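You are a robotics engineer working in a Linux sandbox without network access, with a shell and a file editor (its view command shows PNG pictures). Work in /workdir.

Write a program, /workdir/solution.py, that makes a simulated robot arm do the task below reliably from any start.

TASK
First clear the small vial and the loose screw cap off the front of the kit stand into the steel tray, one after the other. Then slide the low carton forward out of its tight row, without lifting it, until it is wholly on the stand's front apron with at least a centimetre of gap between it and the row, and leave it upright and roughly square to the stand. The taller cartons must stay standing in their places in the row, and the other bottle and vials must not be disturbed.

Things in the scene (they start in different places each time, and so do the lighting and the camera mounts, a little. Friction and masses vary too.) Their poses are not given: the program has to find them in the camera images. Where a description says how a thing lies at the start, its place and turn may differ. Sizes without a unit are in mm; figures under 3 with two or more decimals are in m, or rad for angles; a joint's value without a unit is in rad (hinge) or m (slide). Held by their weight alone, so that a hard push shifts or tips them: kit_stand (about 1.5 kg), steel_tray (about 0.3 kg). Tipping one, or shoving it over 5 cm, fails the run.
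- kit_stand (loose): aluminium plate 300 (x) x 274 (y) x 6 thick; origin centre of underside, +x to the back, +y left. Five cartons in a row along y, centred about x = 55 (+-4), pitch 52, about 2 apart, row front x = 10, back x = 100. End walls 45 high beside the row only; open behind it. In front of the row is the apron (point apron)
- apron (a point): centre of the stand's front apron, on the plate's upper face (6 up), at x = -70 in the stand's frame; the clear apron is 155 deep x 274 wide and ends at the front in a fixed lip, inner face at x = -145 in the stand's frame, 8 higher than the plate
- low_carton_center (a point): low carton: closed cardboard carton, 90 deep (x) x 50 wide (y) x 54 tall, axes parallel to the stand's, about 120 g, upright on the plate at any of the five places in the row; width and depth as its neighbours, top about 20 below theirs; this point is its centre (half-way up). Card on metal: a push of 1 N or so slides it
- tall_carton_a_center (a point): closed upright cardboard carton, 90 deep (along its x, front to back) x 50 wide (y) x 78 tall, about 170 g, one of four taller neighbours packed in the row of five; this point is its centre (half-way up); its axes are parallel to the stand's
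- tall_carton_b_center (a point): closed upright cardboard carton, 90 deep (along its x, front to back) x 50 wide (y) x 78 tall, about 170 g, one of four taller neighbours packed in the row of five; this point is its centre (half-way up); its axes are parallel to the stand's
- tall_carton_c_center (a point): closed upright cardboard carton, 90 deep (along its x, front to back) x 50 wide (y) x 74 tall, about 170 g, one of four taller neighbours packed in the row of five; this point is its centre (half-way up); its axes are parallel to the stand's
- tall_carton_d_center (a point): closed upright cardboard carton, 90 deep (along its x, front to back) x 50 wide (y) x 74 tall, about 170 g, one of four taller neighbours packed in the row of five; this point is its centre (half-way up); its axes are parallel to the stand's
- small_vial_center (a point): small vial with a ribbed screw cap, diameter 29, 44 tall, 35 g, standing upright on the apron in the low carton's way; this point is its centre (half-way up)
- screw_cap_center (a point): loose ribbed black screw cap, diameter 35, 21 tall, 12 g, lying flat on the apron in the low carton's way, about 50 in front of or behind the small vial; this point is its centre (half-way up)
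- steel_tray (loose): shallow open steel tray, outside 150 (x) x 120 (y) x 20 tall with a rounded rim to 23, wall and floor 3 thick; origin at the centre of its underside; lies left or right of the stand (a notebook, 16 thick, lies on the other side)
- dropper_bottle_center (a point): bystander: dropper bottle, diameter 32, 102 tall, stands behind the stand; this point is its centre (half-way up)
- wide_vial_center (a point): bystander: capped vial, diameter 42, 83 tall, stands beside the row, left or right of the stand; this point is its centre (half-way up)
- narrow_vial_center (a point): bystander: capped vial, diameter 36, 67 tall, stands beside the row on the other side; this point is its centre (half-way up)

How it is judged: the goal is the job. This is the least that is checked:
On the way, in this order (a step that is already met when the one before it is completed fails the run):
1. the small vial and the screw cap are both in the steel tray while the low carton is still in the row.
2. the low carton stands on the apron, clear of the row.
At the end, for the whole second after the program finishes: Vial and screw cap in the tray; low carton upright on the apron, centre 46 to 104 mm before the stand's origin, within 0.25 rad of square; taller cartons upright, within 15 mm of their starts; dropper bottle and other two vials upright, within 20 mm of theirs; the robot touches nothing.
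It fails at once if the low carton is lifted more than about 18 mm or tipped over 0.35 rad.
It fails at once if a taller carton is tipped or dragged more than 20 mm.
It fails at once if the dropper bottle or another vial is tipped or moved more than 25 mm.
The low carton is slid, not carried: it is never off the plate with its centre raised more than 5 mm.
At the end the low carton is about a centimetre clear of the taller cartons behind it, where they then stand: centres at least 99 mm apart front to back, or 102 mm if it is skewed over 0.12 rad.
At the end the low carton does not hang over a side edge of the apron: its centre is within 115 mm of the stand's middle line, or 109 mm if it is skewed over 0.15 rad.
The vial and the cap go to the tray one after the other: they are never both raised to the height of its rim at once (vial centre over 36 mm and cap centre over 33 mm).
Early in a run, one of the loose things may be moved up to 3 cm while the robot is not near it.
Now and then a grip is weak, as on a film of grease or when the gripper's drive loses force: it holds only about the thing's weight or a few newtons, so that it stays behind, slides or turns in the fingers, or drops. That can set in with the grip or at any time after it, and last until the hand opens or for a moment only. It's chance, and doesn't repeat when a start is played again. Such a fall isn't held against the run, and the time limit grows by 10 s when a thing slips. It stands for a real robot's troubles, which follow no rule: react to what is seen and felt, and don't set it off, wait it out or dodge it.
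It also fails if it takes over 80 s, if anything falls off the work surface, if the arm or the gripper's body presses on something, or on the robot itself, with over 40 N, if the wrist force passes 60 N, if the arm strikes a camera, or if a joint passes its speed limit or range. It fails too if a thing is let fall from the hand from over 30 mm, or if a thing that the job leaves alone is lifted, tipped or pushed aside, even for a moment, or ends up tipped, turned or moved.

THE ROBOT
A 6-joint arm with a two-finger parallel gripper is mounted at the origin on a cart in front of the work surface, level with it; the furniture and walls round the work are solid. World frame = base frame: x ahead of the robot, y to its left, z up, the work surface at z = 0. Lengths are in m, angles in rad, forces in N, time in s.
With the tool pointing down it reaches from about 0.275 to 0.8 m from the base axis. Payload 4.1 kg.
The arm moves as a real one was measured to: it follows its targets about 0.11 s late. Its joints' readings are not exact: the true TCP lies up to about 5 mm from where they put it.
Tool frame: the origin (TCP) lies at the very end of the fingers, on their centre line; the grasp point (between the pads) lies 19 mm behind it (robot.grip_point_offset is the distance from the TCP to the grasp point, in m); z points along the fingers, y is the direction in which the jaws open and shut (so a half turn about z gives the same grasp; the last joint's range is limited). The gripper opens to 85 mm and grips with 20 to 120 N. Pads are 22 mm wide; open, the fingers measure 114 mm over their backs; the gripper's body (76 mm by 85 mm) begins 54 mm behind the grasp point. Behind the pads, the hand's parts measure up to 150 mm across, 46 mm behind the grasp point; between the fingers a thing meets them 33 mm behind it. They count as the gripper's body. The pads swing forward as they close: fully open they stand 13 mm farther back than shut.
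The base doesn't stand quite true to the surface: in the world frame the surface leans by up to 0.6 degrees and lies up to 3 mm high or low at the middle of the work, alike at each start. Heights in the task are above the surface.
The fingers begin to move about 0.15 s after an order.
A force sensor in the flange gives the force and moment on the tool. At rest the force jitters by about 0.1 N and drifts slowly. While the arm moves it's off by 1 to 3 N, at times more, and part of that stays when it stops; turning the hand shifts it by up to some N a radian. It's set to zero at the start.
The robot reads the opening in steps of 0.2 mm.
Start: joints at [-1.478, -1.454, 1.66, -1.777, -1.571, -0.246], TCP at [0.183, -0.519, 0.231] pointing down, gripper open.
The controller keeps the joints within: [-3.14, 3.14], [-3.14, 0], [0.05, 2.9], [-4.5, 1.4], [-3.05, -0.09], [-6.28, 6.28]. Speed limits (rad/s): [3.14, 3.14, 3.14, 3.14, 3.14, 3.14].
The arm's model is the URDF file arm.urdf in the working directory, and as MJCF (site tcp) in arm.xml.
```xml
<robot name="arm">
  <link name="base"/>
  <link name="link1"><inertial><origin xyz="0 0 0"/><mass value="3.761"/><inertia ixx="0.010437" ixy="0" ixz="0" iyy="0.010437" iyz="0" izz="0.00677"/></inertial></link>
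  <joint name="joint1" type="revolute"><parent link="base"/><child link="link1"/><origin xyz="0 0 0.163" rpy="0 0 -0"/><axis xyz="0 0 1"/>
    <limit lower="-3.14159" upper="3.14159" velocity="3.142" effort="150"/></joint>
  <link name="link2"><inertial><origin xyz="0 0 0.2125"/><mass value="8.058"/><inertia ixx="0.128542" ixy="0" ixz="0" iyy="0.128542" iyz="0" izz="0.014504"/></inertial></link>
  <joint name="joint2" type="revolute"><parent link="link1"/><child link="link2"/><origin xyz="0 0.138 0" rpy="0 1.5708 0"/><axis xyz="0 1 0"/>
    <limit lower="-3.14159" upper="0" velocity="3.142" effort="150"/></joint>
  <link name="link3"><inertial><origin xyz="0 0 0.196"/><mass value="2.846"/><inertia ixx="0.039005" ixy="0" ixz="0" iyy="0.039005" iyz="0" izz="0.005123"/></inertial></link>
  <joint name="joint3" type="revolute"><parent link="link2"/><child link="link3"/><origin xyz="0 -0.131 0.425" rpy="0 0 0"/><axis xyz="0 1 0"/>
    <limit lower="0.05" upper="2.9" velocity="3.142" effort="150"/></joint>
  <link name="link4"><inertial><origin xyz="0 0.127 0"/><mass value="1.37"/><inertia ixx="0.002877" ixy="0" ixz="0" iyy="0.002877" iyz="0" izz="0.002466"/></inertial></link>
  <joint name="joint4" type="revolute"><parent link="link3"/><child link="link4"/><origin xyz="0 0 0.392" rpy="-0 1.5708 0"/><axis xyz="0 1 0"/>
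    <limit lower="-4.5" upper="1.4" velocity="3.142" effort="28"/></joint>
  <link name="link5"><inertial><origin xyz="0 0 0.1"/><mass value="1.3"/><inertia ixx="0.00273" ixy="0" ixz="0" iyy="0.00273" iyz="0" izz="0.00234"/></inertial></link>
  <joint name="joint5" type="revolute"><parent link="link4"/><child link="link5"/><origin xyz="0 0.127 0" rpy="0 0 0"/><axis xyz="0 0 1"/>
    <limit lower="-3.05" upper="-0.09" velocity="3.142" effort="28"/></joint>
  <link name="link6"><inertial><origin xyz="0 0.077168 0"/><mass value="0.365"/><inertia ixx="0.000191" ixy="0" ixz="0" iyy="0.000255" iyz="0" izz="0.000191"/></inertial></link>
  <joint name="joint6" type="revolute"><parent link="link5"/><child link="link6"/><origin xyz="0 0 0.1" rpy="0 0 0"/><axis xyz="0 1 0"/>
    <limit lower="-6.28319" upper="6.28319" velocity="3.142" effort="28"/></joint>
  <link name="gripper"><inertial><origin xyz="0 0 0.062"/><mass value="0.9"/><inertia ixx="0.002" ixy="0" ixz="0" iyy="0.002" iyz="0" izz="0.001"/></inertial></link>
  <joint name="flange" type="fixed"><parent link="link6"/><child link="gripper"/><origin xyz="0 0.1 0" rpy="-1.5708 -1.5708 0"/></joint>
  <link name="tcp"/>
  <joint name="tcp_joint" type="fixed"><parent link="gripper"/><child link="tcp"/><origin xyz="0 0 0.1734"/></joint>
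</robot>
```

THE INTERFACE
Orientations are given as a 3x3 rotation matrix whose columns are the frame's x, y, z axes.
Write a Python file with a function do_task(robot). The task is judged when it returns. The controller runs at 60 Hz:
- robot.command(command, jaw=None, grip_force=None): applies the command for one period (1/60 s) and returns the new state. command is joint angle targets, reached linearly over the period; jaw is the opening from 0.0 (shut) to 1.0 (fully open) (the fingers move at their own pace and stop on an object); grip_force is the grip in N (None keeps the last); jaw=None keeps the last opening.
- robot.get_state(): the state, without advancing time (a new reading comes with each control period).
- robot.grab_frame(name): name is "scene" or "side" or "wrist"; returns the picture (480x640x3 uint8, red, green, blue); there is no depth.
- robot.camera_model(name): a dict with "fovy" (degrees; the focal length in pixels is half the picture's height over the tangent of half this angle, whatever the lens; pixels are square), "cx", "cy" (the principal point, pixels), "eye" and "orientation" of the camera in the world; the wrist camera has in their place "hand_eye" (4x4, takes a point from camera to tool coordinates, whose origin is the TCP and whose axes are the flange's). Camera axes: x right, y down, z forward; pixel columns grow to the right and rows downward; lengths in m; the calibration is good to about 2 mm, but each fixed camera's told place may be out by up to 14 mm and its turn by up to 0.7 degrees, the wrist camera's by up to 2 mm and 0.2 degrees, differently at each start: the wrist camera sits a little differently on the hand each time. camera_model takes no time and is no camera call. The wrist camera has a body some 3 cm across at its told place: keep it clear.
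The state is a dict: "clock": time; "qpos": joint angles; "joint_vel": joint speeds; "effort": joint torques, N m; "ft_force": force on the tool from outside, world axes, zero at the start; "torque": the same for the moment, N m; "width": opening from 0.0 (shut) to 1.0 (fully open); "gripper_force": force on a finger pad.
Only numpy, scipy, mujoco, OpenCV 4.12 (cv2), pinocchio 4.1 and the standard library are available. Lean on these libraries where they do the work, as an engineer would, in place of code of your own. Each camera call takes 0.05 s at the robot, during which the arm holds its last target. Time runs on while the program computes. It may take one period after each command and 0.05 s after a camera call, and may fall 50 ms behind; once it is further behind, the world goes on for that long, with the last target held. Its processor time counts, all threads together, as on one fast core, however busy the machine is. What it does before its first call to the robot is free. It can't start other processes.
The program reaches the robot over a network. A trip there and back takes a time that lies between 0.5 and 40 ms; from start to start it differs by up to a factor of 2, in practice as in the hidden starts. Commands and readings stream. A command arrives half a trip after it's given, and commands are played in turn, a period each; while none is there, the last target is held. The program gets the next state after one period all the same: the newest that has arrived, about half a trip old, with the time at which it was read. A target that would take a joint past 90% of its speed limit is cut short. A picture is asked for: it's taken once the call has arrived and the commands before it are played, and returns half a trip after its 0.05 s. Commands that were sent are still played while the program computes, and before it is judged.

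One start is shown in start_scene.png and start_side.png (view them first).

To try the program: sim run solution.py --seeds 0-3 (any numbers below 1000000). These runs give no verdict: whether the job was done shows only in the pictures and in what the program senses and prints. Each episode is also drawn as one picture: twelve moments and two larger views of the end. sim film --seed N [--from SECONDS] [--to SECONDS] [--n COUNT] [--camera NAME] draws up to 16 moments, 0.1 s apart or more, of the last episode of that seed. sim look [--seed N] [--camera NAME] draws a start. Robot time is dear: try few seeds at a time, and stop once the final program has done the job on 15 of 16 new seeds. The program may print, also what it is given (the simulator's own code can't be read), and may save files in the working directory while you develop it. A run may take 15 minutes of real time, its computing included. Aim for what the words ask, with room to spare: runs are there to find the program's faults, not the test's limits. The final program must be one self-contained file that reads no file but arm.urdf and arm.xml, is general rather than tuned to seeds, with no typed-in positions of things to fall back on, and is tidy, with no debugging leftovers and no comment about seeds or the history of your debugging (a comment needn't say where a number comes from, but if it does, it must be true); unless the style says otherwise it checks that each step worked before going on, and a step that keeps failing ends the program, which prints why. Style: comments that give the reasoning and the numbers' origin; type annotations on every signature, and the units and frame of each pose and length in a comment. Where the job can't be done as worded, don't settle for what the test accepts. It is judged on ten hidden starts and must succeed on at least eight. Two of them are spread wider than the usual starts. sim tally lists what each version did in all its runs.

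```bash
cd /workdir; ls -la; cat arm.xml; sim --help; nproc
```

View /workdir/start_scene.png

View /workdir/start_side.png

```text
total 992
drwxr-xr-x  3 agent agent   4096 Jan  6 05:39 .
drwxr-xr-x 23 root  root    4096 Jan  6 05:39 ..
-rw-r--r--  1 agent agent   2853 Jan  1  1970 arm.urdf
-rw-r--r--  1 agent agent   1908 Jan  1  1970 arm.xml
drwxr-xr-x  2 agent agent   4096 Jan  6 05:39 pics
-rw-r--r--  1 agent agent 547988 Jan  1  1970 start_scene.png
-rw-r--r--  1 agent agent 445033 Jan  1  1970 start_side.png
<mujoco model="arm">
  <compiler angle="radian" eulerseq="XYZ"/>
  <worldbody>
    <body name="link1" pos="0 0 0.163" euler="0 0 -0">
      <joint name="joint1" axis="0 0 1" range="-3.14159 3.14159" armature="2.92"/>
      <inertial pos="0 0 0" mass="3.761" fullinertia="0.010437 0.010437 0.00677 0 0 0"/>
      <body name="link2" pos="0 0.138 0" euler="0 1.5708 0">
        <joint name="joint2" axis="0 1 0" range="-3.14159 0" armature="2.92"/>
        <inertial pos="0 0 0.2125" mass="8.058" fullinertia="0.128542 0.128542 0.014504 0 0 0"/>
        <body name="link3" pos="0 -0.131 0.425" euler="0 0 0">
          <joint name="joint3" axis="0 1 0" range="0.05 2.9" armature="2.59"/>
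          <inertial pos="0 0 0.196" mass="2.846" fullinertia="0.039005 0.039005 0.005123 0 0 0"/>
          <body name="link4" pos="0 0 0.392" euler="-0 1.5708 0">
            <joint name="joint4" axis="0 1 0" range="-4.5 1.4" armature="0.302"/>
            <inertial pos="0 0.127 0" mass="1.37" fullinertia="0.002877 0.002877 0.002466 0 0 0"/>
            <body name="link5" pos="0 0.127 0" euler="0 0 0">
              <joint name="joint5" axis="0 0 1" range="-3.05 -0.09" armature="0.297"/>
              <inertial pos="0 0 0.1" mass="1.3" fullinertia="0.00273 0.00273 0.00234 0 0 0"/>
              <body name="link6" pos="0 0 0.1" euler="0 0 0">
                <joint name="joint6" axis="0 1 0" range="-6.28319 6.28319" armature="0.292"/>
                <inertial pos="0 0.077168 0" mass="0.365" fullinertia="0.000191 0.000255 0.000191 0 0 0"/>
                <body name="gripper" pos="0 0.1 0" euler="-1.5708 -1.5708 0">
                  <inertial pos="0 0 0.062" mass="0.9" diaginertia="0.002 0.002 0.001"/>
                  <site name="tcp" pos="0 0 0.1734"/>
                </body>
              </body>
            </body>
          </body>
        </body>
      </body>
    </body>
  </worldbody>
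</mujoco>usage: sim [-h] {run,look,film,tally} ...

positional arguments:
  {run,look,film,tally}

options:
  -h, --help            show this help message and exit
4
```

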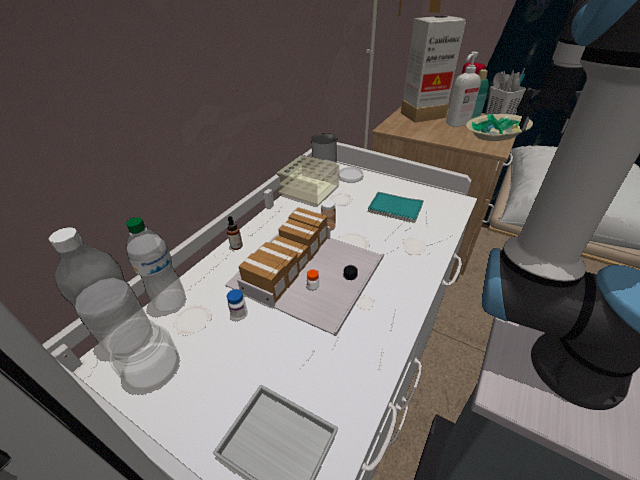

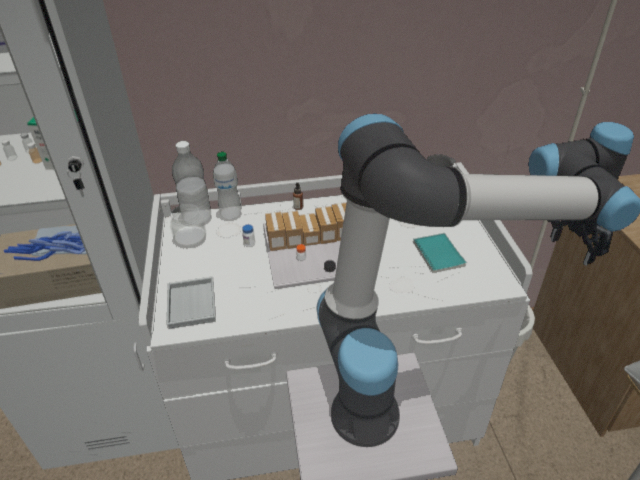

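```bash
cd /workdir; for c in run look film tally; do sim $c --help; done; for s in 1 2 3 4 5 6; do sim look --seed $s; done; sim look --seed 1 --camera wrist; ls pics; python3 -V
```

```text
usage: sim run [-h] [--seeds SEEDS] [--film] program

positional arguments:
  program

options:
  -h, --help     show this help message and exit
  --seeds SEEDS
  --film
usage: sim look [-h] [--seed SEED] [--camera CAMERA]

options:
  -h, --help       show this help message and exit
  --seed SEED
  --camera CAMERA
usage: sim film [-h] [--seed SEED] [--from START] [--to STOP] [--n N]
                [--camera CAMERA]

options:
  -h, --help       show this help message and exit
  --seed SEED
  --from START
  --to STOP
  --n N
  --camera CAMERA
usage: sim tally [-h] [program]

positional arguments:
  program

options:
  -h, --help  show this help message and exit
picture: /workdir/pics/look_1.png
picture: /workdir/pics/look_2.png
picture: /workdir/pics/look_3.png
picture: /workdir/pics/look_4.png
picture: /workdir/pics/look_5.png
picture: /workdir/pics/look_6.png
picture: /workdir/pics/look_7.png
look_1.png
look_2.png
look_3.png
look_4.png
look_5.png
look_6.png
look_7.png
Python 3.13.15
```

```bash
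cd /workdir; python3 -c "
import cv2,numpy as np
ims=[cv2.imread(f'pics/look_{i}.png') for i in range(1,8)]
print([i.shape for i in ims])
cv2.imwrite('m.png',np.vstack([np.hstack(ims[i:i+2]) for i in (0,2,4)]))"
```

View /workdir/m.png

View /workdir/pics/look_7.png

```text
[(480, 640, 3), (480, 640, 3), (480, 640, 3), (480, 640, 3), (480, 640, 3), (480, 640, 3), (480, 640, 3)]
```

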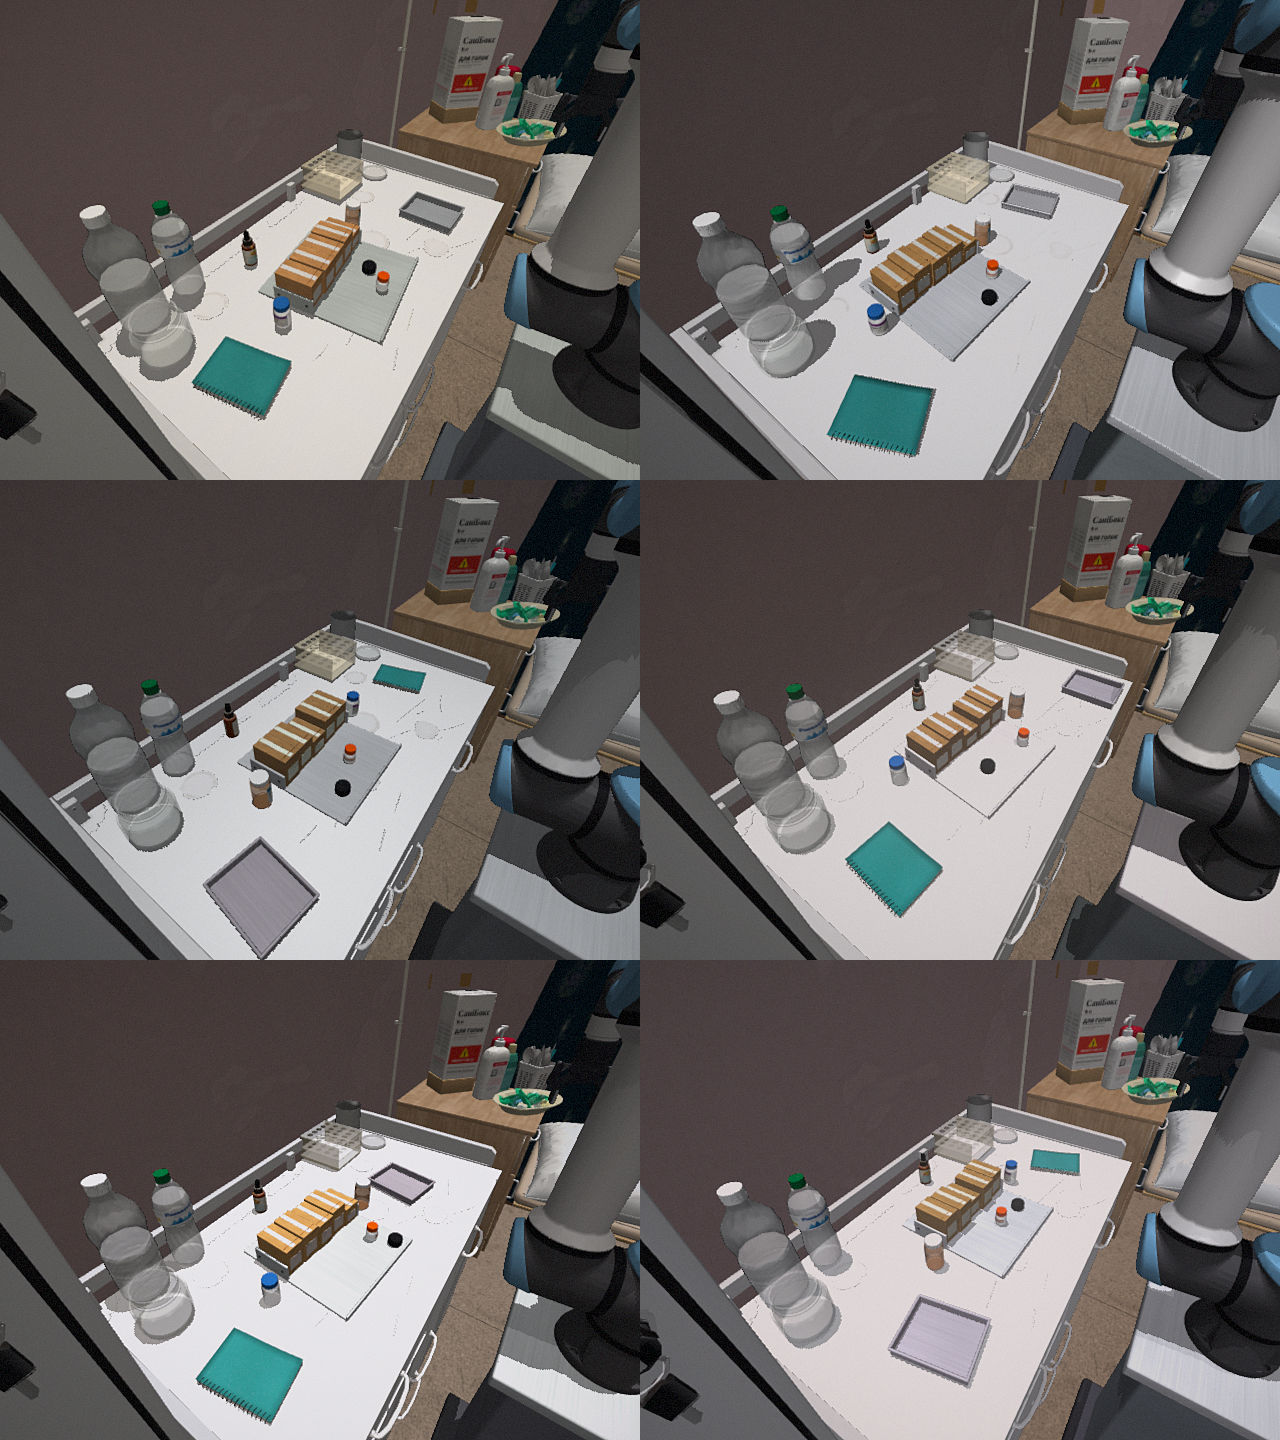

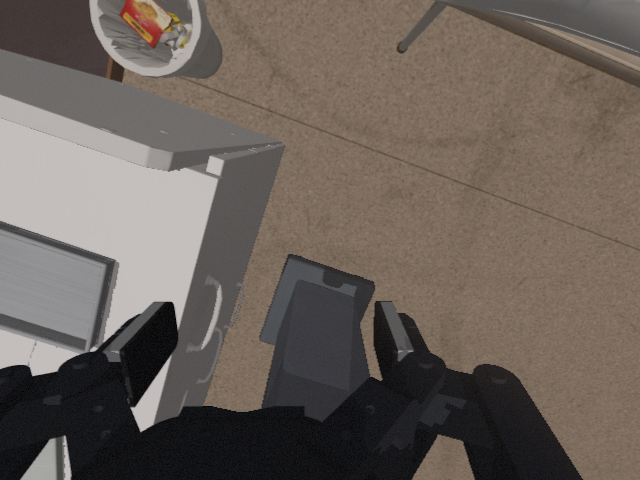

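```bash
cd /workdir; mkdir -p dev data; cat > dev/p0.py <<'E'
import numpy as np
def do_task(robot):
    np.set_printoptions(precision=4,suppress=True)
    for n in ("scene","side","wrist"): print(n,robot.camera_model(n))
    print(robot.get_state(), robot.grip_point_offset, [a for a in dir(robot) if a[0]!='_'])
E
sim run dev/p0.py --seeds 1; python3 -c "
import mujoco,numpy as np
m=mujoco.MjModel.from_xml_path('arm.xml');d=mujoco.MjData(m);d.qpos[:]=[-1.478, -1.454, 1.66, -1.777, -1.571, -0.246];mujoco.mj_forward(m,d);print(d.site_xpos,d.site_xmat.reshape(3,3))"
```

```text
seed 1: ran (1.3 s)
  peaks (forces smoothed over 0.04 s; joint_speed as a share of its limit): {'wrist_N': 0.02, 'joint_speed': 0.0}
  printed:
    scene {'fovy': 70.12992723912562, 'cx': 320.27186361485735, 'cy': 238.7433330606085, 'eye': array([0.2459, 0.5349, 0.5967]), 'orientation': array([[-0.8172, -0.373 ,  0.4394],
           [-0.5764,  0.5285, -0.6233],
           [ 0.0003, -0.7626, -0.6469]])}
    side {'fovy': 48.48042949608583, 'cx': 317.39271493021846, 'cy': 229.79853538105792, 'eye': array([-0.6311,  0.1978,  1.0768]), 'orientation': array([[-0.1909, -0.6304,  0.7524],
           [-0.9816,  0.1232, -0.1459],
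           [-0.0008, -0.7664, -0.6423]])}
    wrist {'fovy': 71.09742303334507, 'cx': 319.8756456682418, 'cy': 240.357090701252, 'hand_eye': array([[ 0.001 , -0.9562, -0.2927,  0.0749],
           [ 1.    ,  0.0012, -0.0004,  0.0196],
           [ 0.0007, -0.2927,  0.9562, -0.1426],
           [ 0.    ,  0.    ,  0.    ,  1.    ]])}
    {'clock': 0.0, 'qpos': array([-1.4781, -1.4535,  1.66  , -1.7773, -1.5708, -0.2461]), 'joint_vel': array([-0.    ,  0.0002, -0.0005,  0.0001,  0.001 ,  0.0002]), 'effort': array([  0.2579, -28.2132, -22.641 ,  -2.5229,   0.022 ,   0.0125]), 'ft_force': array([0., 0., 0.]), 'torque': array([0.0059, 0.0039, 0.0022]), 'gripper_force': 0.0, 'width': 1.0003981264637} 0.0187 ['Unreachable', 'camera_model', 'command', 'get_state', 'grab_frame', 'grip_point_offset']
1 run
[[ 0.18278401 -0.51858652  0.23154047]] [[ 3.32355541e-01 -9.43154154e-01 -1.88069031e-04]
 [-9.43154163e-01 -3.32355501e-01 -2.15575917e-04]
 [ 1.40815545e-04  2.49025940e-04 -9.99999959e-01]]
```

```bash
cd /workdir; cat > dev/survey.py <<'E'
import numpy as np, mujoco, pickle, time, os
m=mujoco.MjModel.from_xml_path('arm.xml');d=mujoco.MjData(m)
def fk(q):
    d.qpos[:]=q;mujoco.mj_kinematics(m,d);mujoco.mj_comPos(m,d)
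    T=np.eye(4);T[:3,3]=d.site_xpos[0];T[:3,:3]=d.site_xmat[0].reshape(3,3);return T
from scipy.spatial.transform import Rotation as Ro
def ik(p,R,q):
    q=np.array(q,float);J=np.zeros((6,6))
    for i in range(100):
        T=fk(q);e=np.r_[p-T[:3,3],Ro.from_matrix(R@T[:3,:3].T).as_rotvec()]
        if np.linalg.norm(e)<1e-6:break
        mujoco.mj_jacSite(m,d,J[:3],J[3:],0);dq=np.linalg.solve(J.T@J+1e-6*np.eye(6),J.T@e);q+=dq*min(1,.3/abs(dq).max())
    return q
def down(a): return np.array([[np.cos(a),np.sin(a),0],[np.sin(a),-np.cos(a),0],[0,0,-1]])
def do_task(robot):
    q=np.array(robot.get_state()['qpos']);out={'cams':{n:robot.camera_model(n) for n in('scene','side','wrist')},'v':[]}
    out['scene']=robot.grab_frame('scene')
    for p,a,jaw in [((.45,-.28,.30),0,1),((.53,0,.36),0,1),((.45,.25,.30),0,1),((.52,.03,.17),0,1),((.60,-.05,.17),-1.57,0)]:
        g=ik(np.array(p),down(a),q);n=int(60*max(.8,abs(g-q).max()*1.3))
        for i in range(1,n+1):
            s=i/n;robot.command(q+(g-q)*(10*s**3-15*s**4+6*s**5),jaw=jaw)
        q=g;tr=[]
        for i in range(30):
            st=robot.command(q);tr.append(np.linalg.norm(fk(st['qpos'])[:3,3]-p)*1e3)
        print(np.round(q,2),np.round(tr[::3],2),st['ft_force'].round(1),st['width'])
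        out['v'].append((fk(st['qpos']),robot.grab_frame('wrist')))
    k=len(os.listdir('data'));pickle.dump(out,open(f'data/s{out["cams"]["scene"]["eye"][0]:.6f}.pk','wb'));print(out["cams"]["scene"]["eye"][0])
E
sim run dev/survey.py --seeds 1-4; ls data
```

```text
seed 1: ran (9.34 s)
  peaks (forces smoothed over 0.04 s; joint_speed as a share of its limit): {'wrist_N': 3.4, 'joint_speed': 0.45}
  printed:
    [-0.81 -1.52  1.56 -1.61 -1.57 -0.81] [8.75 3.49 1.25 0.4  0.13 0.05 0.03 0.03 0.01 0.01] [2.1 6.3 0.1] 1.0003981264637
    [-0.26 -1.52  1.4  -1.45 -1.57 -0.26] [8.46 3.38 1.23 0.4  0.11 0.03 0.02 0.03 0.01 0.03] [ 1.9  6.6 -0.2] 1.0003981264637
    [ 0.24 -1.56  1.6  -1.61 -1.57  0.24] [7.57 3.07 1.13 0.39 0.13 0.03 0.01 0.02 0.02 0.01] [ 2.1  7.  -0.2] 1.0003981264637
    [-0.2  -1.48  1.85 -1.94 -1.57 -0.2 ] [7.3  2.89 1.06 0.35 0.11 0.03 0.02 0.02 0.   0.02] [2.3 7.1 0.4] 1.0003981264637
    [-0.31 -1.29  1.63 -1.9  -1.57  1.26] [0.32 0.13 0.07 0.02 0.03 0.02 0.02 0.03 0.01 0.02] [-1.7 -0.5 -0.1] 0.0
    0.24594179663156918
seed 2: ran (9.34 s)
  peaks (forces smoothed over 0.04 s; joint_speed as a share of its limit): {'wrist_N': 3.4, 'joint_speed': 0.45}
  printed:
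    [-0.81 -1.52  1.56 -1.61 -1.57 -0.81] [8.77 3.48 1.25 0.41 0.13 0.05 0.02 0.01 0.01 0.  ] [-0.7  1.7  0.6] 1.0003981264637
    [-0.26 -1.52  1.4  -1.45 -1.57 -0.26] [8.46 3.37 1.21 0.42 0.11 0.03 0.01 0.01 0.03 0.02] [-0.2  2.1 -0.3] 1.0003981264637
    [ 0.24 -1.56  1.6  -1.61 -1.57  0.24] [7.56 3.06 1.11 0.37 0.13 0.03 0.01 0.02 0.03 0.01] [-0.5  2.   0.4] 1.0003981264637
    [-0.2  -1.48  1.85 -1.94 -1.57 -0.2 ] [7.29 2.88 1.05 0.35 0.1  0.04 0.01 0.01 0.01 0.01] [-0.6  2.3  0.4] 1.0003981264637
    [-0.31 -1.29  1.63 -1.9  -1.57  1.26] [0.31 0.12 0.07 0.04 0.02 0.02 0.01 0.01 0.02 0.01] [-0.7 -0.6  0.1] 0.0
    0.219125386002946
seed 3: ran (9.33 s)
  peaks (forces smoothed over 0.04 s; joint_speed as a share of its limit): {'wrist_N': 3.4, 'joint_speed': 0.45}
  printed:
    [-0.81 -1.52  1.56 -1.61 -1.57 -0.81] [1.01e+01 4.11e+00 1.49e+00 4.90e-01 1.60e-01 5.00e-02 1.00e-02 2.00e-02
     1.00e-02 2.00e-02] [-1.9 -0.3 -0.7] 1.0003981264637
    [-0.26 -1.52  1.4  -1.45 -1.57 -0.26] [9.74 3.95 1.46 0.5  0.16 0.04 0.01 0.02 0.01 0.01] [-2.3 -0.5 -0.7] 1.0003981264637
    [ 0.24 -1.56  1.6  -1.61 -1.57  0.24] [8.71 3.58 1.34 0.47 0.17 0.04 0.02 0.02 0.01 0.01] [-1.9  0.1 -0.3] 1.0003981264637
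    [-0.2  -1.48  1.85 -1.94 -1.57 -0.2 ] [8.4  3.41 1.26 0.43 0.12 0.02 0.02 0.02 0.02 0.01] [-2.1  0.5 -0.7] 1.0003981264637
    [-0.31 -1.29  1.63 -1.9  -1.57  1.26] [0.34 0.15 0.06 0.02 0.02 0.01 0.03 0.03 0.02 0.01] [ 0.1 -0.8 -0.6] 0.0
    0.23131800931052696
seed 4: ran (9.32 s)
  peaks (forces smoothed over 0.04 s; joint_speed as a share of its limit): {'wrist_N': 3.4, 'joint_speed': 0.45}
  printed:
    [-0.81 -1.52  1.56 -1.61 -1.57 -0.81] [8.78 3.46 1.27 0.42 0.13 0.03 0.01 0.01 0.01 0.03] [ 5.  -1.6  0.2] 1.0003981264637
    [-0.26 -1.52  1.4  -1.45 -1.57 -0.26] [8.47 3.36 1.2  0.41 0.12 0.01 0.02 0.01 0.02 0.01] [ 4.9 -1.5 -0.2] 1.0003981264637
    [ 0.24 -1.56  1.6  -1.61 -1.57  0.24] [7.58 3.05 1.13 0.37 0.15 0.04 0.01 0.02 0.01 0.02] [ 4.9 -1.5  0.3] 1.0003981264637
    [-0.2  -1.48  1.85 -1.94 -1.57 -0.2 ] [7.29 2.91 1.06 0.36 0.1  0.03 0.01 0.02 0.02 0.01] [ 4.9 -1.4  0.2] 1.0003981264637
    [-0.31 -1.29  1.63 -1.9  -1.57  1.26] [0.33 0.12 0.05 0.01 0.04 0.02 0.03 0.02 0.02 0.03] [-0.8  1.8 -0.3] 0.0
    0.23709118282437527
seed 1 drawn, picture: /workdir/pics/film_5_1.png
seed 2 drawn, picture: /workdir/pics/film_5_2.png
seed 3 drawn, picture: /workdir/pics/film_5_3.png
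seed 4 drawn, picture: /workdir/pics/film_5_4.png
4 run
s0.219125.pk
s0.231318.pk
s0.237091.pk
s0.245942.pk
```

```bash
cd /workdir; mv data/s0.245942.pk data/s1.pk; mv data/s0.219125.pk data/s2.pk; mv data/s0.231318.pk data/s3.pk; mv data/s0.237091.pk data/s4.pk; python3 -c "
import cv2,numpy as np,pickle
D=[pickle.load(open(f'data/s{i}.pk','rb')) for i in (1,2,3,4)]
for k in (0,2):
  cv2.imwrite(f'm{k}.png',np.vstack([np.hstack([d['v'][j][1] for d in D[k:k+2]]) for j in (1,3,4)])[...,::-1])
cv2.imwrite('m.png',np.vstack([np.hstack([d['v'][j][1] for j in (2,0)]) for d in D])[...,::-1])
for d in D: print(d['cams']['wrist'])
"
```

View /workdir/m0.png

View /workdir/m2.png

View /workdir/m.png

```text
{'fovy': 71.09742303334507, 'cx': 319.8756456682418, 'cy': 240.357090701252, 'hand_eye': array([[ 9.84540115e-04, -9.56209658e-01, -2.92680920e-01,
         7.49436881e-02],
       [ 9.99999252e-01,  1.15384248e-03, -4.05820601e-04,
         1.95647717e-02],
       [ 7.25757257e-04, -2.92680301e-01,  9.56210079e-01,
        -1.42550745e-01],
       [ 0.00000000e+00,  0.00000000e+00,  0.00000000e+00,
         1.00000000e+00]])}
{'fovy': 71.09742303334507, 'cx': 319.8756456682418, 'cy': 240.357090701252, 'hand_eye': array([[ 9.84540115e-04, -9.56209658e-01, -2.92680920e-01,
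         7.49465413e-02],
       [ 9.99999252e-01,  1.15384248e-03, -4.05820601e-04,
         1.95640529e-02],
       [ 7.25757257e-04, -2.92680301e-01,  9.56210079e-01,
        -1.42547498e-01],
       [ 0.00000000e+00,  0.00000000e+00,  0.00000000e+00,
         1.00000000e+00]])}
{'fovy': 71.09742303334507, 'cx': 319.8756456682418, 'cy': 240.357090701252, 'hand_eye': array([[ 9.84540115e-04, -9.56209658e-01, -2.92680920e-01,
         7.49448091e-02],
       [ 9.99999252e-01,  1.15384248e-03, -4.05820601e-04,
         1.95645789e-02],
       [ 7.25757257e-04, -2.92680301e-01,  9.56210079e-01,
        -1.42551679e-01],
       [ 0.00000000e+00,  0.00000000e+00,  0.00000000e+00,
         1.00000000e+00]])}
{'fovy': 71.09742303334507, 'cx': 319.8756456682418, 'cy': 240.357090701252, 'hand_eye': array([[ 9.84540115e-04, -9.56209658e-01, -2.92680920e-01,
         7.49425873e-02],
       [ 9.99999252e-01,  1.15384248e-03, -4.05820601e-04,
         1.95649939e-02],
       [ 7.25757257e-04, -2.92680301e-01,  9.56210079e-01,
        -1.42550694e-01],
       [ 0.00000000e+00,  0.00000000e+00,  0.00000000e+00,
         1.00000000e+00]])}
```

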